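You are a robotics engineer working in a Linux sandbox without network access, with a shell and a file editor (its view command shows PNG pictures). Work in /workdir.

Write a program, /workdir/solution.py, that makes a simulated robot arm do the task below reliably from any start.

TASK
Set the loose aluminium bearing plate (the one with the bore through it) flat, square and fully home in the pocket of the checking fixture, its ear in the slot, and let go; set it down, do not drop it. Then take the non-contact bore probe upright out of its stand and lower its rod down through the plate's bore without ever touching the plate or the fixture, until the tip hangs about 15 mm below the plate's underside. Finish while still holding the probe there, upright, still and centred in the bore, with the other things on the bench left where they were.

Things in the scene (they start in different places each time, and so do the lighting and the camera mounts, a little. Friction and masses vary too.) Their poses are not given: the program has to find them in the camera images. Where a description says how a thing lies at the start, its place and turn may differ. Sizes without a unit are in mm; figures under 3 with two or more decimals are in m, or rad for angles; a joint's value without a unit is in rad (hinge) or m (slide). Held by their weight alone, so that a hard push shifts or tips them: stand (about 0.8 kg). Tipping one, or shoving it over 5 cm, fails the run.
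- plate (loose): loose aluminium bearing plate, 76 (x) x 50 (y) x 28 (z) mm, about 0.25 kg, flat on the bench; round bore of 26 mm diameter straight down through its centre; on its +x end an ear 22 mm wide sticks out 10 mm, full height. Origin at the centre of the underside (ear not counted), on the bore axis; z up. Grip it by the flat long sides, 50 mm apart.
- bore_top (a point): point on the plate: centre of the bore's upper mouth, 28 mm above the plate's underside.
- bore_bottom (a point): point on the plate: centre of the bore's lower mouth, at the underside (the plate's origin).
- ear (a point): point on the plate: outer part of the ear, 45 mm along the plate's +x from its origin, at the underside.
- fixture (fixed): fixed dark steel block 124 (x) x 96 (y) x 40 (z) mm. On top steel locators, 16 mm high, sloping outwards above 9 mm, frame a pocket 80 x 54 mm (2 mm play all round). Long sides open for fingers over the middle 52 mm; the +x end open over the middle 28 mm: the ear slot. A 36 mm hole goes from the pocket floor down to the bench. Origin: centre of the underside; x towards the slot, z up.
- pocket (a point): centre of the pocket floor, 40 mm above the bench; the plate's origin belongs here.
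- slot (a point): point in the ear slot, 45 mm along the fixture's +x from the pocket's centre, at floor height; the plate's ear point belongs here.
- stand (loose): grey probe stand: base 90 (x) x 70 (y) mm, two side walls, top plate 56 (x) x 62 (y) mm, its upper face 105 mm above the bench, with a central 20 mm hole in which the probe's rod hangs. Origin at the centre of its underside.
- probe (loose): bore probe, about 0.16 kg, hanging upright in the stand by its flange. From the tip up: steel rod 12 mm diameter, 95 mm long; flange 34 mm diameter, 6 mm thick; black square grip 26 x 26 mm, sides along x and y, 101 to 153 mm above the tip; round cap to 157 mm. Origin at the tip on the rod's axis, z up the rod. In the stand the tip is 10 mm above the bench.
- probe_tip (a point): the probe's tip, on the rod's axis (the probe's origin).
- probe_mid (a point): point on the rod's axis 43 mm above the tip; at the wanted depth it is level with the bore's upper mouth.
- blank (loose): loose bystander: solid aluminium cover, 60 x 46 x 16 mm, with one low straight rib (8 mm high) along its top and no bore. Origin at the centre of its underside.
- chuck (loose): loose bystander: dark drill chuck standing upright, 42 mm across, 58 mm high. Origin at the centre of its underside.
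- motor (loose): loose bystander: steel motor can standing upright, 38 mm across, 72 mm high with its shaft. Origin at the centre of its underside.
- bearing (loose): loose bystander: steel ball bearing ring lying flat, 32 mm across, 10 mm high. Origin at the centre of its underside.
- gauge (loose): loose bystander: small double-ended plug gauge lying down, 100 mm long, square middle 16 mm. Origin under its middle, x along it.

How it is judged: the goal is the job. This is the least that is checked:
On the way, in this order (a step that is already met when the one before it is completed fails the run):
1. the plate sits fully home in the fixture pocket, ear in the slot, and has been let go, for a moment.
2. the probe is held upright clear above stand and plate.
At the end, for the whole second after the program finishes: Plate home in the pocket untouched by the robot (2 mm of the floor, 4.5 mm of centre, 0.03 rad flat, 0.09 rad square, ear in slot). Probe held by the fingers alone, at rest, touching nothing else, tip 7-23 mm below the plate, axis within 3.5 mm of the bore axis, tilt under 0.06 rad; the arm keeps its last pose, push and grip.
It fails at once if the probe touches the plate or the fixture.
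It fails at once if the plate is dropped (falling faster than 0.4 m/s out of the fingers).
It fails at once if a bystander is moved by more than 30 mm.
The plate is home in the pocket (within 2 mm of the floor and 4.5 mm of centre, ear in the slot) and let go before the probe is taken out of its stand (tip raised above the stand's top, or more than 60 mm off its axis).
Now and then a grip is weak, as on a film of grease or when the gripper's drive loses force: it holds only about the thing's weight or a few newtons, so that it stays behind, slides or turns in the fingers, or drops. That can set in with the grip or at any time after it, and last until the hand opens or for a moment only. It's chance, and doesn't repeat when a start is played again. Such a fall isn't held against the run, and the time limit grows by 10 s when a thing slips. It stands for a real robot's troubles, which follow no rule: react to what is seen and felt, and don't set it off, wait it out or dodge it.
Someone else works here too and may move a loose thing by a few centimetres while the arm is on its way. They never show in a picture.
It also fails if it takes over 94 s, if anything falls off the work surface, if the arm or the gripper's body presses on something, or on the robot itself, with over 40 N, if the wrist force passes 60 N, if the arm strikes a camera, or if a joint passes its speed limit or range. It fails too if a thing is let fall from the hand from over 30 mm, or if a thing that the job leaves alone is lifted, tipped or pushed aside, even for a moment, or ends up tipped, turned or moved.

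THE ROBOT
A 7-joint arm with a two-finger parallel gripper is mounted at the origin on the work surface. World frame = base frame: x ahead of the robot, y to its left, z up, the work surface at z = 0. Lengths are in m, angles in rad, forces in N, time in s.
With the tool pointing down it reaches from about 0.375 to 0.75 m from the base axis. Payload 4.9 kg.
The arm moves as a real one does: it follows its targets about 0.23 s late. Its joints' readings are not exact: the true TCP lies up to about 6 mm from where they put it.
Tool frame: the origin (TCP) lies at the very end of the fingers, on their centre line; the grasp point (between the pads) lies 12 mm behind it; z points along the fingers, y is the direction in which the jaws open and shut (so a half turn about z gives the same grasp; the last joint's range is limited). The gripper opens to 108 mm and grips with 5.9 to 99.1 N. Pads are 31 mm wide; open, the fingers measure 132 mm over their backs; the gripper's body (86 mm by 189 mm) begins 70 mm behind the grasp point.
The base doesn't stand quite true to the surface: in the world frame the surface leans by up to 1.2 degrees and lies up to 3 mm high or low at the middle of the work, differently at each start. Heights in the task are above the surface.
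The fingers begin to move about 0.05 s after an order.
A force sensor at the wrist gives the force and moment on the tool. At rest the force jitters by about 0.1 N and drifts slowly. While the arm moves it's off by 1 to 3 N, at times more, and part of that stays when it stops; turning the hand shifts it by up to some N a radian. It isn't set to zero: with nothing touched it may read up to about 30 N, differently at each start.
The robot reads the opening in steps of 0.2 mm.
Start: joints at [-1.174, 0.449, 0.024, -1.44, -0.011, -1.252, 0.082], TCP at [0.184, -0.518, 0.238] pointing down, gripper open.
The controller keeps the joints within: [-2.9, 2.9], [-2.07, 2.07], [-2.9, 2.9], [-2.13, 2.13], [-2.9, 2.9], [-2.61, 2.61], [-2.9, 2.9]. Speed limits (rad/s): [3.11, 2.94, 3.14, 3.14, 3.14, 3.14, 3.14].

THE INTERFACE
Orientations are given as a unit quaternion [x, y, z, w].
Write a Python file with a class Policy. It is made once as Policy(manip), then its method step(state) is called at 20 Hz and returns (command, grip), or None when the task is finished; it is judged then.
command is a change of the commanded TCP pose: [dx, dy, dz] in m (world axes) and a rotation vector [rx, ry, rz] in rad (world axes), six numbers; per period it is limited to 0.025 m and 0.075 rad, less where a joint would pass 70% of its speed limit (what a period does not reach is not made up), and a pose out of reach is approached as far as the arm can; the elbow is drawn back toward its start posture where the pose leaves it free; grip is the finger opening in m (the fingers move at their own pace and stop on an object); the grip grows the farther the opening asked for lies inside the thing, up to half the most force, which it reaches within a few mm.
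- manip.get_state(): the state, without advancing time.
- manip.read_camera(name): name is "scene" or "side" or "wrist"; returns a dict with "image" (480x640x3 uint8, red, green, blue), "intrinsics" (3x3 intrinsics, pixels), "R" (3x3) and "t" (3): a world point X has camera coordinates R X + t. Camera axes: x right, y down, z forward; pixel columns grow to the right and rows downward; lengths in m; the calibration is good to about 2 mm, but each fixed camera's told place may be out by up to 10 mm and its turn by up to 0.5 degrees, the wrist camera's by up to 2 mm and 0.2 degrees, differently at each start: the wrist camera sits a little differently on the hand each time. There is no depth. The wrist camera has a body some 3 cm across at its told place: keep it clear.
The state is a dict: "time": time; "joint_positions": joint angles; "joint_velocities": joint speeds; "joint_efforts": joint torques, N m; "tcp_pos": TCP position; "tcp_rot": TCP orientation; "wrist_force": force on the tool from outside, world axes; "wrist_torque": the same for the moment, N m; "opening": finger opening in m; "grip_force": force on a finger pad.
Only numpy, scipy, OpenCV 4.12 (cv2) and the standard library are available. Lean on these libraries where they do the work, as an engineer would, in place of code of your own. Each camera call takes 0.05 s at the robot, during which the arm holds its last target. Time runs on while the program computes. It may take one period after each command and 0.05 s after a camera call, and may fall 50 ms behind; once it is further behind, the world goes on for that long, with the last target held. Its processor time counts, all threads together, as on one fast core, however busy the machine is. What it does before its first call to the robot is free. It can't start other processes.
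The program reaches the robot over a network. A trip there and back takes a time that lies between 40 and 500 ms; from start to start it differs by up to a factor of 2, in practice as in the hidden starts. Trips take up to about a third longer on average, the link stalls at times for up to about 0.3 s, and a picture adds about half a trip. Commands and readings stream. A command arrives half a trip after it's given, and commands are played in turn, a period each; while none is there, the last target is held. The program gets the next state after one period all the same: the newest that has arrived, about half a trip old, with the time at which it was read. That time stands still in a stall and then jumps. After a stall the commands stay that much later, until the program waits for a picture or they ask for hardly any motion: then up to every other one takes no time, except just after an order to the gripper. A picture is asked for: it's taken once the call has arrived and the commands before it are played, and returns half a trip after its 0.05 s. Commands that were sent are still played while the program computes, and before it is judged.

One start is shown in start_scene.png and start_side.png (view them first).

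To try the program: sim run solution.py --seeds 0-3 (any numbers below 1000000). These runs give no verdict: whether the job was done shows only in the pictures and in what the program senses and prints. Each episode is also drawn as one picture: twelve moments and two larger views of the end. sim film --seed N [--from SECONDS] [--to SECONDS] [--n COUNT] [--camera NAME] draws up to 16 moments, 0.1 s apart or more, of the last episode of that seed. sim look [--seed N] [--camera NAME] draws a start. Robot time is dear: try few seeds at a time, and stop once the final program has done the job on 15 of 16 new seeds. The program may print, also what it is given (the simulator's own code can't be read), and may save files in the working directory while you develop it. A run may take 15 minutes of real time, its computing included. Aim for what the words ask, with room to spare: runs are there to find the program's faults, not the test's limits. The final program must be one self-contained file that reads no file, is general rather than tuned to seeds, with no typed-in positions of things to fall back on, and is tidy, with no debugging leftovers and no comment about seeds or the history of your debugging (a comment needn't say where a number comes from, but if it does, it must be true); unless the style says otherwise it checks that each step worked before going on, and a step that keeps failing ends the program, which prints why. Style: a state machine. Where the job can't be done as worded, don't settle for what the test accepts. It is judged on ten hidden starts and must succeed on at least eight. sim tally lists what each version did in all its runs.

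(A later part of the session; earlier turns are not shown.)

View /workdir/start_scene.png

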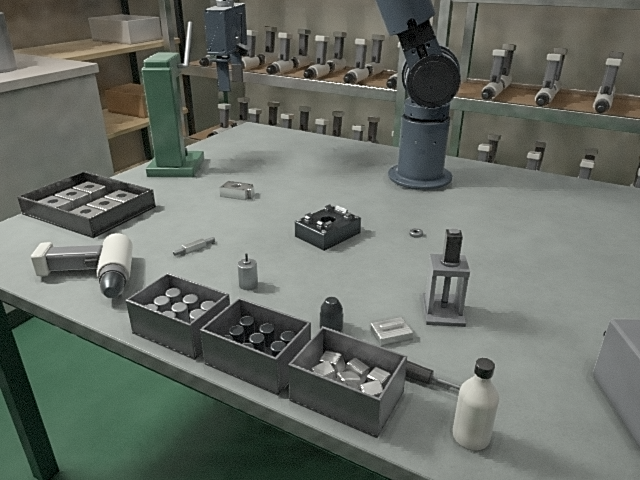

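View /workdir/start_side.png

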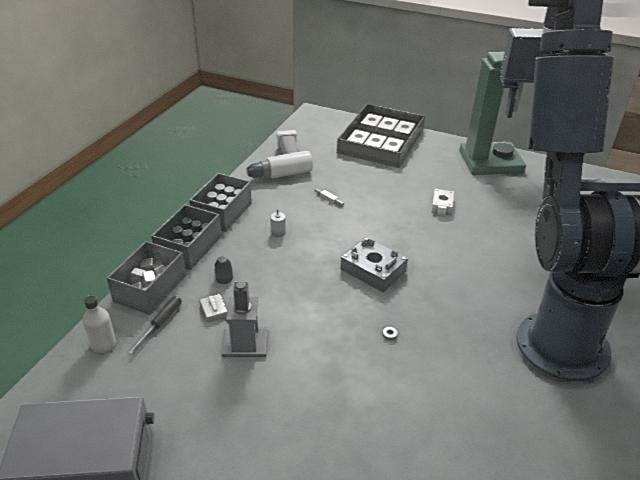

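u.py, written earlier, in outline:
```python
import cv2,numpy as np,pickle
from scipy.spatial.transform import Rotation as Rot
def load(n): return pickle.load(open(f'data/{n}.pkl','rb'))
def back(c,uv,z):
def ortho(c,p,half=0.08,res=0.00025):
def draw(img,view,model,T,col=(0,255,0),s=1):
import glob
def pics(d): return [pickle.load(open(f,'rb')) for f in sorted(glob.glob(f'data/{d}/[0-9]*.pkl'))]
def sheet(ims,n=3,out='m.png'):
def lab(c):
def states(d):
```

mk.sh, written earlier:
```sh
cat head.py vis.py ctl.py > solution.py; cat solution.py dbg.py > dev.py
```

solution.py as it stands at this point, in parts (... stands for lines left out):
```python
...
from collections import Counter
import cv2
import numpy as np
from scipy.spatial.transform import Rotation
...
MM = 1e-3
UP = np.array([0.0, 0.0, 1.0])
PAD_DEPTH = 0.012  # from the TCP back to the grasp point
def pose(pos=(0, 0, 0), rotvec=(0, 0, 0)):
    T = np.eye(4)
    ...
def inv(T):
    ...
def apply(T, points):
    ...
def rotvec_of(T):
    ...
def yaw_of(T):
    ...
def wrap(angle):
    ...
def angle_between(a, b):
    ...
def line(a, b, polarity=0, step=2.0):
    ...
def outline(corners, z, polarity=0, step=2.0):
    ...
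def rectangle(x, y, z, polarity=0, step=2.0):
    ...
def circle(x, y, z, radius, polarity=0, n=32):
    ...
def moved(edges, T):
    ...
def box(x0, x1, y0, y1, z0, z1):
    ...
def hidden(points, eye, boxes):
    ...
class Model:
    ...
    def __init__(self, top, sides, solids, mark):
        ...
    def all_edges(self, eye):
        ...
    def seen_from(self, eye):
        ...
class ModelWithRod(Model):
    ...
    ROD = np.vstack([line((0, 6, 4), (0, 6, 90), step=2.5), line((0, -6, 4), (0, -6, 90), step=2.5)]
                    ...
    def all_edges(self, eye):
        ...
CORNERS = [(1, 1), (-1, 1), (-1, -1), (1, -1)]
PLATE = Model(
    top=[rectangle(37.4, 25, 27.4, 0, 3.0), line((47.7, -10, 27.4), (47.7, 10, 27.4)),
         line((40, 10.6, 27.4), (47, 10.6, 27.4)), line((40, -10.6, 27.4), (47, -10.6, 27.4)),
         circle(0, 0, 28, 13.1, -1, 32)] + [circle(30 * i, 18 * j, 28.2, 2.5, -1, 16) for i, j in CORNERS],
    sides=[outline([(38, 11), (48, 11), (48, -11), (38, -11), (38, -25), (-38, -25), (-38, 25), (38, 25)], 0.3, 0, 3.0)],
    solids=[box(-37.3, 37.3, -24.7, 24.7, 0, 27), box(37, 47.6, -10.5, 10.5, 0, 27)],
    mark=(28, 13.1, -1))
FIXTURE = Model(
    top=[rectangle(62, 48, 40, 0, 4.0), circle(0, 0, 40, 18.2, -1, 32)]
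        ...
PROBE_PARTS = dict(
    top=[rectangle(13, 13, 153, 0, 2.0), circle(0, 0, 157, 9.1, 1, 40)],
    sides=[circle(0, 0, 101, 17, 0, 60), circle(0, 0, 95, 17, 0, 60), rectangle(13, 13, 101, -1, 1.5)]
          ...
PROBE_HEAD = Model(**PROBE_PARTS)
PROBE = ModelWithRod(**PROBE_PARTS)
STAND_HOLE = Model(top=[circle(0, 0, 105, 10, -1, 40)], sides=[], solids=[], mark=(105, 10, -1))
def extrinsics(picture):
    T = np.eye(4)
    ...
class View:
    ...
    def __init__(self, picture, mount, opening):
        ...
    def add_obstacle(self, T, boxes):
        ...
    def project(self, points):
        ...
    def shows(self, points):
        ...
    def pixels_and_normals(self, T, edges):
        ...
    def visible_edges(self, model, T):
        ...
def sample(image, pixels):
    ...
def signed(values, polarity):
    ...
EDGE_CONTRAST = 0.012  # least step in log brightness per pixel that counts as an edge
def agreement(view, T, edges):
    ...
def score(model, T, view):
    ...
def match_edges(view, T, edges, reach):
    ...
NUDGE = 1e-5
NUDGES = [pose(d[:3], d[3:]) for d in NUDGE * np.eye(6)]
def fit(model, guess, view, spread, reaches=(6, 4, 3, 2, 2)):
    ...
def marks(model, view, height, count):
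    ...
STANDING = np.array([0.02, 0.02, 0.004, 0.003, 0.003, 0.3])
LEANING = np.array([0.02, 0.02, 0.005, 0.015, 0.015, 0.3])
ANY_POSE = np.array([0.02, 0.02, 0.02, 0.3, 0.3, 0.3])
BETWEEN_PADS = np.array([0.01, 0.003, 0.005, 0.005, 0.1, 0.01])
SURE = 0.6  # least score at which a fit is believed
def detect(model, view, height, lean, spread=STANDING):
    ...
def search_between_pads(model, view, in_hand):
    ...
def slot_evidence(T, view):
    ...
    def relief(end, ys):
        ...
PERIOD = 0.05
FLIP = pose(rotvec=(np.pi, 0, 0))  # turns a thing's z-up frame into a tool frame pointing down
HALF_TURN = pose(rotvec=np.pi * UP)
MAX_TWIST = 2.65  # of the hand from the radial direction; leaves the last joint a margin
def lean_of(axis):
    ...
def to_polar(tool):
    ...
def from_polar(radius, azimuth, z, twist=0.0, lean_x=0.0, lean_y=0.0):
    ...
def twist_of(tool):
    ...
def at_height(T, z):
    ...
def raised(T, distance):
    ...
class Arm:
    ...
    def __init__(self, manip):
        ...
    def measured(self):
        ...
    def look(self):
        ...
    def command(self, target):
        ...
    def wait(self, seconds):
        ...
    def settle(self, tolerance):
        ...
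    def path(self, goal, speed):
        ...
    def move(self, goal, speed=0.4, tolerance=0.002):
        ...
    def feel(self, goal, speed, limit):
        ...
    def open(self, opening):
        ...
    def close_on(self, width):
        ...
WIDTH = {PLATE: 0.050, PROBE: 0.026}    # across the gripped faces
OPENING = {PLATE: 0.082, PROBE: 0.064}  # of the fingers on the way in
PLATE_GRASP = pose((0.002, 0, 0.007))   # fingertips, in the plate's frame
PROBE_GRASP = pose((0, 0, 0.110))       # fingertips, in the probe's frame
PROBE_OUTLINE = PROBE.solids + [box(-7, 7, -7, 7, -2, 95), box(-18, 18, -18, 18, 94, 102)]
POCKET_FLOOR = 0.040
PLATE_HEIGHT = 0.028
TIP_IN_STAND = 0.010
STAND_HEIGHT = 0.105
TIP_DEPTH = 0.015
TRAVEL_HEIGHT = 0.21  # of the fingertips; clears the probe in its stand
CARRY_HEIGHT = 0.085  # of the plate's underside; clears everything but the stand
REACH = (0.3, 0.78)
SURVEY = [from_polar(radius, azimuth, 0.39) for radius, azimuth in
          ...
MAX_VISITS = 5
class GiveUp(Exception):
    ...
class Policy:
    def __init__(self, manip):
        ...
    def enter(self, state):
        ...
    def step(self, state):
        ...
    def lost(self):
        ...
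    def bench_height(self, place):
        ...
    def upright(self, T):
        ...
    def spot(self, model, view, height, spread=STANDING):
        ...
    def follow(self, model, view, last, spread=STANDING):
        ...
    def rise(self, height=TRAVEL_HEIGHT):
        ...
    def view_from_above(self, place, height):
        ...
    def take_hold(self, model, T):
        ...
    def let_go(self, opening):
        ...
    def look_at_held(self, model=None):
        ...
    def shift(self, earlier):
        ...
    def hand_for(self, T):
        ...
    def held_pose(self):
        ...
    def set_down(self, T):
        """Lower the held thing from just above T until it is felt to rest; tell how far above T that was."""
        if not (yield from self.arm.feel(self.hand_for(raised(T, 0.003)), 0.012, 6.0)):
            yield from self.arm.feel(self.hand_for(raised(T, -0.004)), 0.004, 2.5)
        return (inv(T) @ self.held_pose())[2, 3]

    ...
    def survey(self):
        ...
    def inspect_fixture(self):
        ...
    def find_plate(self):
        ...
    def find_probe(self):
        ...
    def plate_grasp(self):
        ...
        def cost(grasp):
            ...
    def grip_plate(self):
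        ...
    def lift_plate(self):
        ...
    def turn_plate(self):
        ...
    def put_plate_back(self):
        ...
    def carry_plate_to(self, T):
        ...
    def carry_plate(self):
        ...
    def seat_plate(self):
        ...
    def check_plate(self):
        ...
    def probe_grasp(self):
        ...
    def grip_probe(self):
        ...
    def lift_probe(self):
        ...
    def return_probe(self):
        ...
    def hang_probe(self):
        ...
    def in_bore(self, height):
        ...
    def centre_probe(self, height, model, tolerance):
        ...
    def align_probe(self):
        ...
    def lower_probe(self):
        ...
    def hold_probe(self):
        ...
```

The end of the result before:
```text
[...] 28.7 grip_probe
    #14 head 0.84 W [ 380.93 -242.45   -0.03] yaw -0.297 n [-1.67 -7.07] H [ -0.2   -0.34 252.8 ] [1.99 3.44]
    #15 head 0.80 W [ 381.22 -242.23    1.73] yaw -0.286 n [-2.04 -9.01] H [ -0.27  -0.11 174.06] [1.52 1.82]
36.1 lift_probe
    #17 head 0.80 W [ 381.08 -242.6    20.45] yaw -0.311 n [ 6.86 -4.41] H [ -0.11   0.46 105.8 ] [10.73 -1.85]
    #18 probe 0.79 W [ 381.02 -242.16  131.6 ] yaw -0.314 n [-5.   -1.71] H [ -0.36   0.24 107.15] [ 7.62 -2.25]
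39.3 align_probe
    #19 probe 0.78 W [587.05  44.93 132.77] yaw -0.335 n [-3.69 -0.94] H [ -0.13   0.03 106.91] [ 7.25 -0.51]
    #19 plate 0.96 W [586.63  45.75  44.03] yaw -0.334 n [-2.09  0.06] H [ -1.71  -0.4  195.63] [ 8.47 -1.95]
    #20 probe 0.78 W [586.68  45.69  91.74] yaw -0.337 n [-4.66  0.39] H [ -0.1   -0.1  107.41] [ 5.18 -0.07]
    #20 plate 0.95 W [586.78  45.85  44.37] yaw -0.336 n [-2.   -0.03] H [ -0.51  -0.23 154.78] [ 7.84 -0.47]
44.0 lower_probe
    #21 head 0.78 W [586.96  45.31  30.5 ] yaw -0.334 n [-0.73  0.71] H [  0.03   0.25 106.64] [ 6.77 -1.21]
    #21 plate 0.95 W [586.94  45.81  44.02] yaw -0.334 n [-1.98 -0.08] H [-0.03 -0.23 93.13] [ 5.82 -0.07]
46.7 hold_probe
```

```bash
cd /workdir; sed -i 's/raised(T, -0.004)), 0.004, 2.5/raised(T, -0.004)), 0.003, 2.5/' ctl.py; sh mk.sh; cat > chk.py <<'E'
_P2=Policy
class Policy(_P2):
    def set_down(s,T):
        r=yield from super().set_down(T)
        if s.held is PLATE: s.floor=s.held_pose()[2,3]; print('[contact %.1f]'%(r*1e3),end=' ')
        return r
    def hold_probe(s):
        T=s.held_pose()
        for d in ((5,0),(-5,0),(0,5),(0,-5),(0,0)):
            yield from s.arm.move(s.hand_for(T@pose((d[0]*MM,d[1]*MM,0))),0.03,0.0007)
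        yield from s.arm.move(s.hand_for(raised(T,-.012)),0.03,0.0007)
        hit=yield from s.arm.feel(s.hand_for(raised(T,-.036)),0.004,2.0)
        print('wiggle ok; gap to bench',hit,(T[2,3]-s.held_pose()[2,3])*1e3,'(25 wanted)')
E
cat dev.py chk.py > dev2.py; sim run dev2.py --seeds 10-13
```

```text
seed 10: ran (57.5 s, 0.31 s of it while the program computed)
  peaks (forces smoothed over 0.04 s; joint_speed as a share of its limit): {'wrist_N': 18.23, 'joint_speed': 0.21}
  printed:
    data/r009
    survey@0 inspect_fixture@6 grip_plate@8 lift_plate@15 carry_plate@16 seat_plate@20 [contact 2.6] check_plate@25 grip_probe@26 lift_probe@34 align_probe@37 lower_probe@42 hold_probe@44 wiggle ok; gap to bench True 30.93560701351185 (25 wanted)
    tip [  1.28  -2.01 -45.19] tilt [-4.99  9.48] plate in pocket [ 0.34 -0.25 43.79] -0.001
seed 11: ran (78.78 s, 0.21 s of it while the program computed)
  peaks (forces smoothed over 0.04 s; joint_speed as a share of its limit): {'wrist_N': 14.34, 'joint_speed': 0.38}
  printed:
    data/r008
    survey@0 inspect_fixture@6 grip_plate@8 lift_plate@15 turn_plate@16 put_plate_back@17 [contact 0.4] grip_plate@22 lift_plate@32 carry_plate@33 seat_plate@37 [contact 1.6] check_plate@43 grip_probe@45 lift_probe@53 align_probe@56 lower_probe@62 hold_probe@65 wiggle ok; gap to bench True 27.413642623685938 (25 wanted)
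    tip [  0.81  -0.29 -42.29] tilt [-3.9  -0.56] plate in pocket [ 0.18 -0.48 43.26] -0.004
seed 12: ran (85.21 s, 0.4 s of it while the program computed)
  peaks (forces smoothed over 0.04 s; joint_speed as a share of its limit): {'wrist_N': 13.72, 'joint_speed': 0.28}
  printed:
    data/r007
    survey@0 inspect_fixture@6 grip_plate@8 lift_plate@15 carry_plate@16 seat_plate@20 [contact 1.7] check_plate@25 grip_probe@26 lift_probe@33 hang_probe@34 grip_probe@39 lift_probe@45 hang_probe@46 grip_probe@50 lift_probe@56 hang_probe@56 grip_probe@61 lift_probe@67 hang_probe@68 grip_probe@73 lift_probe@78 hang_probe@79 grip_probe@84 Giving up: the step 'grip_probe' keeps failing.
seed 13: ran (57.44 s, 0.34 s of it while the program computed)
  peaks (forces smoothed over 0.04 s; joint_speed as a share of its limit): {'wrist_N': 9.89, 'joint_speed': 0.29}; upsets: ['plate was moved 32 mm at 9.6 s']
  printed:
    data/r010
    survey@0 inspect_fixture@6 grip_plate@8 lift_plate@15 carry_plate@16 seat_plate@21 [contact 1.4] check_plate@26 grip_probe@28 lift_probe@35 align_probe@38 lower_probe@43 hold_probe@45 wiggle ok; gap to bench True 28.688396676461004 (25 wanted)
    tip [  0.68  -1.3  -42.48] tilt [-0.79  4.56] plate in pocket [ 0.67 -0.25 42.41] -0.003
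seed 10 drawn, picture: /workdir/pics/film_13_10.png
seed 11 drawn, picture: /workdir/pics/film_13_11.png
seed 12 drawn, picture: /workdir/pics/film_13_12.png
seed 13 drawn, picture: /workdir/pics/film_13_13.png
4 run
```

```bash
cd /workdir; grep -A32 'check_plate' data/r007/log.txt; grep -A32 'check_plate' data/r009/log.txt; python3 -c "
from u import *
P=pics('r007');sheet(map(lab,P[12:21]));trace('r009',51,56,3);trace('r008',22,32,6)"
```

View /workdir/m.png

```text
24.7 check_plate
    #13 plate 0.95 W [597.63  52.17  43.34] yaw -0.261 n [-8.41  2.85] H [-2.08 -0.65 97.62] [-0.85  0.75]
25.9 grip_probe
    #14 head 0.73 W [ 412.23 -405.96   10.62] yaw -2.901 n [-6.2   1.36] H [  1.17  -1.43 248.07] [-1.08 -0.43]
    #15 head 0.74 W [ 412.21 -406.25   11.58] yaw -2.905 n [-6.66  2.44] H [  0.08  -0.14 174.61] [-0.7   0.46]
33.3 lift_probe
    #17 head 0.80 W [ 417.04 -406.01   26.88] yaw -2.917 n [-34.22  -1.94] H [  0.68  -4.97 109.25] [-3.93 27.72]
34.3 hang_probe
39.1 grip_probe
    #18 head 0.81 W [ 412.03 -406.88    7.96] yaw -2.907 n [-10.28   0.04] H [ -0.61  -0.05 255.5 ] [-0.75  4.85]
    #19 head 0.76 W [ 412.15 -407.62   10.91] yaw -2.910 n [-12.08   0.4 ] H [  0.29   0.04 173.3 ] [0.54 1.26]
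44.6 lift_probe
    #21 head 0.80 W [ 415.8  -407.72   26.59] yaw -2.924 n [-27.51  -2.27] H [  0.72  -3.94 108.84] [-1.24 20.61]
45.5 hang_probe
50.1 grip_probe
    #22 head 0.78 W [ 411.93 -408.83    9.01] yaw -2.910 n [-9.33  0.9 ] H [ -0.35   0.14 254.26] [-1.34  3.6 ]
    #23 head 0.75 W [ 411.88 -409.71   11.57] yaw -2.904 n [-9.98  2.23] H [  0.39   0.25 173.73] [-0.13 -0.09]
55.6 lift_probe
    #25 head 0.46 W [ 411.95 -412.02   29.87] yaw -2.915 n [-5.64  2.02] H [  2.3    0.57 106.15] [-0.97 -1.41]
    #25 head 0.94 W [ 412.5  -410.53   13.5 ] yaw -2.918 n [-6.91  5.41] H [  0.95  -0.21 122.52] [-4.57 -0.97]
    #25 head 0.92 W [ 412.83 -411.2    11.62] yaw -2.913 n [-8.62 16.91] H [  1.68  -0.36 124.4 ] [-16.15  -2.02]
    #25 head 0.88 W [ 412.54 -408.78   17.67] yaw -2.917 n [ -9.1  -24.83] H [ -0.73  -0.69 118.35] [24.3   8.28]
56.5 hang_probe
61.5 grip_probe
    #26 head 0.72 W [ 412.47 -409.09   10.02] yaw -2.905 n [-7.9   0.53] H [ -1.56  -0.88 253.82] [-0.65  1.65]
    #27 head 0.74 W [ 412.22 -410.25   12.27] yaw -2.902 n [-7.25  3.23] H [  0.59   0.43 173.85] [-1.12 -1.56]
66.9 lift_probe
    #29 head 0.76 W [ 414.71 -409.62   26.35] yaw -2.925 n [-20.05  -0.9 ] H [ -0.19  -2.82 110.44] [-1.1  13.82]
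67.8 hang_probe
72.5 grip_probe
    #30 head 0.74 W [ 411.95 -411.15   10.45] yaw -2.906 n [-7.24  1.12] H [  0.13   0.27 252.82] [-1.18  1.21]
    #31 head 0.74 W [ 411.71 -411.67   11.8 ] yaw -2.901 n [-6.51  2.34] H [ -0.01   0.33 174.8 ] [ 0.34 -1.37]
78.1 lift_probe
25.0 check_plate
    #13 plate 0.96 W [526.78  -8.57  42.62] yaw -0.287 n [14.26 -6.46] H [-1.7  -1.62 95.73] [ 9.27 -4.51]
26.2 grip_probe
    #14 head 0.85 W [ 485.67 -388.67    3.43] yaw -2.170 n [13.24 -9.72] H [ -3.48  -1.87 250.7 ] [-0.47  2.11]
    #15 head 0.84 W [ 486.03 -389.02    4.9 ] yaw -2.170 n [11.38 -9.27] H [  0.08  -0.96 174.16] [-1.03  0.47]
33.7 lift_probe
    #17 head 0.90 W [ 486.05 -390.25   21.56] yaw -2.201 n [20.57 -1.63] H [  0.27  -0.32 107.87] [ 1.21 -9.56]
    #18 probe 0.72 W [ 489.05 -389.07  137.64] yaw -2.197 n [ 16.42 -18.86] H [ -0.02  -1.42 106.64] [ 8.2  -1.61]
36.8 align_probe
    #19 probe 0.76 W [527.67  -9.85 137.66] yaw -1.860 n [12.05 -5.9 ] H [ -0.32  -1.6  107.51] [ 6.34 -1.41]
    #19 plate 0.97 W [526.64  -8.34  44.07] yaw -0.287 n [14.33 -6.32] H [ -1.06  -2.41 201.11] [ 8.65 -1.6 ]
    #20 probe 0.83 W [527.23  -8.95  91.78] yaw -1.858 n [11.99 -4.77] H [ -0.11  -1.56 107.88] [ 3.64 -2.12]
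    #20 plate 0.97 W [526.89  -8.68  45.34] yaw -0.285 n [14.44 -6.16] H [ -0.08  -1.56 154.32] [ 6.37 -1.41]
41.7 lower_probe
    #21 head 0.88 W [526.97 -10.58  31.1 ] yaw -1.857 n [13.37  4.16] H [  0.59   0.12 107.4 ] [  0.44 -11.8 ]
    #21 plate 0.97 W [526.99  -8.87  44.99] yaw -0.286 n [14.59 -6.05] H [ 0.01 -1.6  93.52] [ 4.24 -2.25]
44.2 hold_probe
51.09 hold_probe [527.3 -11.  121.1] [ 0.  -0.2  1.6] [2.3 9.4 4.6] op 25.8 gf 49.5
51.12 hold_probe [527.3 -11.  120.5] [ 0.1 -0.2  2.1] [2.2 9.1 4.5] op 25.8 gf 49.5
51.41 hold_probe [527.2 -11.  119.9] [ 0.  -0.2  1.6] [2.3 9.3 4.7] op 25.8 gf 49.5
51.55 hold_probe [527.2 -11.  119.3] [ 0.1 -0.2  2. ] [2.3 9.3 4.7] op 25.8 gf 49.5
51.71 hold_probe [527.2 -11.  118.7] [ 0.1 -0.2  2.2] [2.3 9.2 4.8] op 25.8 gf 49.5
51.83 hold_probe [527.2 -11.  118.1] [ 0.  -0.2  2.3] [2.3 9.5 4.8] op 25.8 gf 49.5
52.00 hold_probe [527.2 -11.  117.5] [ 0.  -0.2  2.3] [2.3 9.4 4.7] op 25.8 gf 49.5
52.16 hold_probe [527.2 -11.  116.9] [ 0.1 -0.2  2.2] [2.6 9.3 4.8] op 25.8 gf 49.5
52.27 hold_probe [527.2 -11.  116.3] [ 0.1 -0.2  2.4] [2.6 9.2 4.9] op 25.8 gf 49.5
52.45 hold_probe [527.2 -11.  115.7] [ 0.1 -0.2  2.3] [2.4 9.2 4.8] op 25.8 gf 49.5
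52.58 hold_probe [527.2 -11.  115.1] [ 0.1 -0.2  2.4] [2.4 9.1 4.7] op 25.8 gf 49.5
52.76 hold_probe [527.2 -11.  114.5] [ 0.1 -0.2  2.2] [2.3 9.5 4.9] op 25.8 gf 49.5
52.91 hold_probe [527.2 -11.  113.9] [ 0.1 -0.2  2.3] [2.6 9.3 4.8] op 25.8 gf 49.5
53.05 hold_probe [527.2 -11.  113.3] [ 0.  -0.2  2.2] [2.4 9.3 4.7] op 25.8 gf 49.5
53.20 hold_probe [527.1 -11.  112.7] [ 0.  -0.2  2.3] [2.4 9.5 4.7] op 25.8 gf 49.5
53.34 hold_probe [527.1 -11.  112.1] [ 0.  -0.2  2.3] [2.4 9.3 4.7] op 25.8 gf 49.5
53.48 hold_probe [527.1 -11.  111.5] [ 0.  -0.2  2.4] [2.3 9.5 4.6] op 25.8 gf 49.5
53.65 hold_probe [527.1 -11.  110.9] [ 0.1 -0.2  2.3] [2.2 9.6 4.7] op 25.8 gf 49.5
53.81 hold_probe [527.1 -11.  110.3] [ 0.1 -0.2  2.2] [2.3 9.5 4.6] op 25.8 gf 49.5
53.95 hold_probe [527.1 -11.  109.7] [ 0.1 -0.2  2.3] [2.2 9.3 4.5] op 25.8 gf 49.5
54.08 hold_probe [527.1 -11.  109.2] [ 0.1 -0.2  2.3] [2.4 9.4 4.6] op 25.8 gf 49.5
54.25 hold_probe [527.1 -11.  108.6] [ 0.1 -0.2  2.3] [2.4 9.4 4.6] op 25.8 gf 49.5
54.41 hold_probe [527.1 -11.  108. ] [ 0.  -0.2  2.2] [2.4 9.4 4.6] op 25.8 gf 49.5
54.55 hold_probe [527.1 -11.  107.4] [ 0.1 -0.2  2.3] [2.2 9.5 4.6] op 25.8 gf 49.5
54.71 hold_probe [527.1 -11.  106.8] [ 0.1 -0.2  2.2] [2.3 9.3 4.8] op 25.8 gf 49.5
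54.83 hold_probe [527.1 -11.  106.2] [ 0.1 -0.2  2.4] [2.2 9.6 4.6] op 25.8 gf 49.5
54.99 hold_probe [527.  -11.  105.6] [ 0.  -0.2  2.3] [2.4 9.5 4.8] op 25.8 gf 49.5
55.16 hold_probe [527. -11. 105.] [ 0.1 -0.2  2.3] [2.1 9.1 9.4] op 25.8 gf 49.5
55.31 hold_probe [527.1 -11.2 107.3] [ 0.1 -0.1 -0. ] [ 0.9  9.7 15.7] op 25.8 gf 49.5
55.46 hold_probe [527.1 -11.2 107.3] [ 0.3 -0.1 -0.1] [-0.2 10.2 22. ] op 25.8 gf 49.5
22.16 grip_plate [ 491.3 -310.3   87. ] [  0.   -0.2 -79.3] [-3.6  3.8 -3.5] op 81.9 gf 0.0
22.46 grip_plate [ 491.3 -310.3  169.8] [  -0.6    0.1 -141.5] [-3.5  3.5 -4.9] op 81.9 gf 0.0
22.76 grip_plate [ 491.3 -310.3  210. ] [   0.8   -0.8 -111.5] [-4.1  3.5 -4.5] op 81.9 gf 0.0
23.04 grip_plate [ 491.2 -310.4  210. ] [  1.5  -0.7 -38.4] [-4.3  4.7 -2.8] op 81.9 gf 0.0
23.37 grip_plate [ 491.2 -310.4  210. ] [ 0.5 -0.  -2.9] [-3.4  4.2 -3.3] op 81.9 gf 0.0
23.65 grip_plate [ 491.2 -310.4  210. ] [-0.2 -0.5  0.5] [-4.   4.3 -3.5] op 81.9 gf 0.0
23.95 grip_plate [ 491.2 -310.5  210. ] [-0.2 -0.4  0.8] [-3.6  3.9 -3.6] op 81.9 gf 0.0
24.26 grip_plate [ 491.2 -310.5  210. ] [-0.1 -0.3  0.8] [-4.4  3.  -4.2] op 81.9 gf 0.0
24.54 grip_plate [ 491.1 -310.6  210. ] [-0.1 -0.3  0.8] [-4.4  3.4 -3.5] op 81.9 gf 0.0
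24.86 grip_plate [ 491.1 -310.7  210. ] [-0.1 -0.3  0.7] [-5.5  2.9 -4. ] op 81.9 gf 0.0
25.14 grip_plate [ 491.1 -310.7  210. ] [-0.2 -0.3  0.7] [-5.2  2.8 -3.6] op 81.9 gf 0.0
25.43 grip_plate [ 491.1 -310.8  210. ] [-0.2 -0.3  0.7] [-5.9  3.3 -3.9] op 81.9 gf 0.0
25.76 grip_plate [ 491.  -310.8  210. ] [-0.2 -0.4  0.8] [-5.7  4.2 -3.7] op 81.9 gf 0.0
26.05 grip_plate [ 491.  -310.8  210. ] [-0.2 -0.4  0.7] [-6.2  3.9 -3.8] op 81.9 gf 0.0
26.36 grip_plate [ 491.  -310.9  210. ] [-0.2 -0.4  0.8] [-5.8  4.3 -3.7] op 81.9 gf 0.0
26.66 grip_plate [ 490.5 -309.7  159.8] [ 0.8 -1.3 50.5] [-5.9  4.4 -3.6] op 81.9 gf 0.0
26.96 grip_plate [ 490.2 -309.1  136.5] [ 1.4 -2.  70.1] [-5.7  4.7 -2.7] op 81.9 gf 0.0
27.23 grip_plate [ 490.2 -309.1  136.5] [ 0.7 -0.7 24.1] [-5.3  4.1 -4.5] op 81.9 gf 0.0
27.56 grip_plate [ 490.2 -309.1  136.5] [ 0.1 -0.4  2.1] [-6.   4.6 -4.1] op 81.9 gf 0.0
28.31 grip_plate [ 490.7 -309.1  111.7] [-0.5 -0.3 25.3] [-6.   4.5 -3.4] op 81.9 gf 0.0
28.61 grip_plate [ 491.7 -309.2   57.7] [-0.5 -0.5 69. ] [-6.4  4.9 -2.8] op 81.9 gf 0.0
28.92 grip_plate [ 492.1 -309.2   41. ] [-0.6 -0.3 37.1] [-4.8  4.6 -4. ] op 81.9 gf 0.0
29.22 grip_plate [ 492.1 -309.2   41. ] [-0.5 -0.1  4.7] [-5.9  4.8 -3.9] op 81.9 gf 0.0
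29.82 grip_plate [ 492.1 -309.2   39. ] [ 0.  -0.2  2.4] [-5.8  4.6 -3.4] op 81.9 gf 0.0
30.09 grip_plate [ 492.2 -309.6   19.6] [ 0.2  0.  21.3] [-6.1  4.7 -3.1] op 81.9 gf 0.0
30.43 grip_plate [ 492.3 -309.9    5.7] [-0.   0.1 18.7] [-5.9  4.8 -3.6] op 81.9 gf 0.0
30.73 grip_plate [ 492.3 -309.9    5.7] [-0.3 -0.1  3.1] [-5.8  4.6 -3.8] op 81.9 gf 0.0
31.27 grip_plate [ 492.3 -309.9    5.7] [-0.2 -0.1  0.1] [-6.   4.8 -3.5] op 81.1 gf 0.0
31.56 grip_plate [ 492.3 -309.9    5.7] [ 0.  -0.2  0.4] [-5.3  4.9 -4.1] op 49.8 gf 49.5
```

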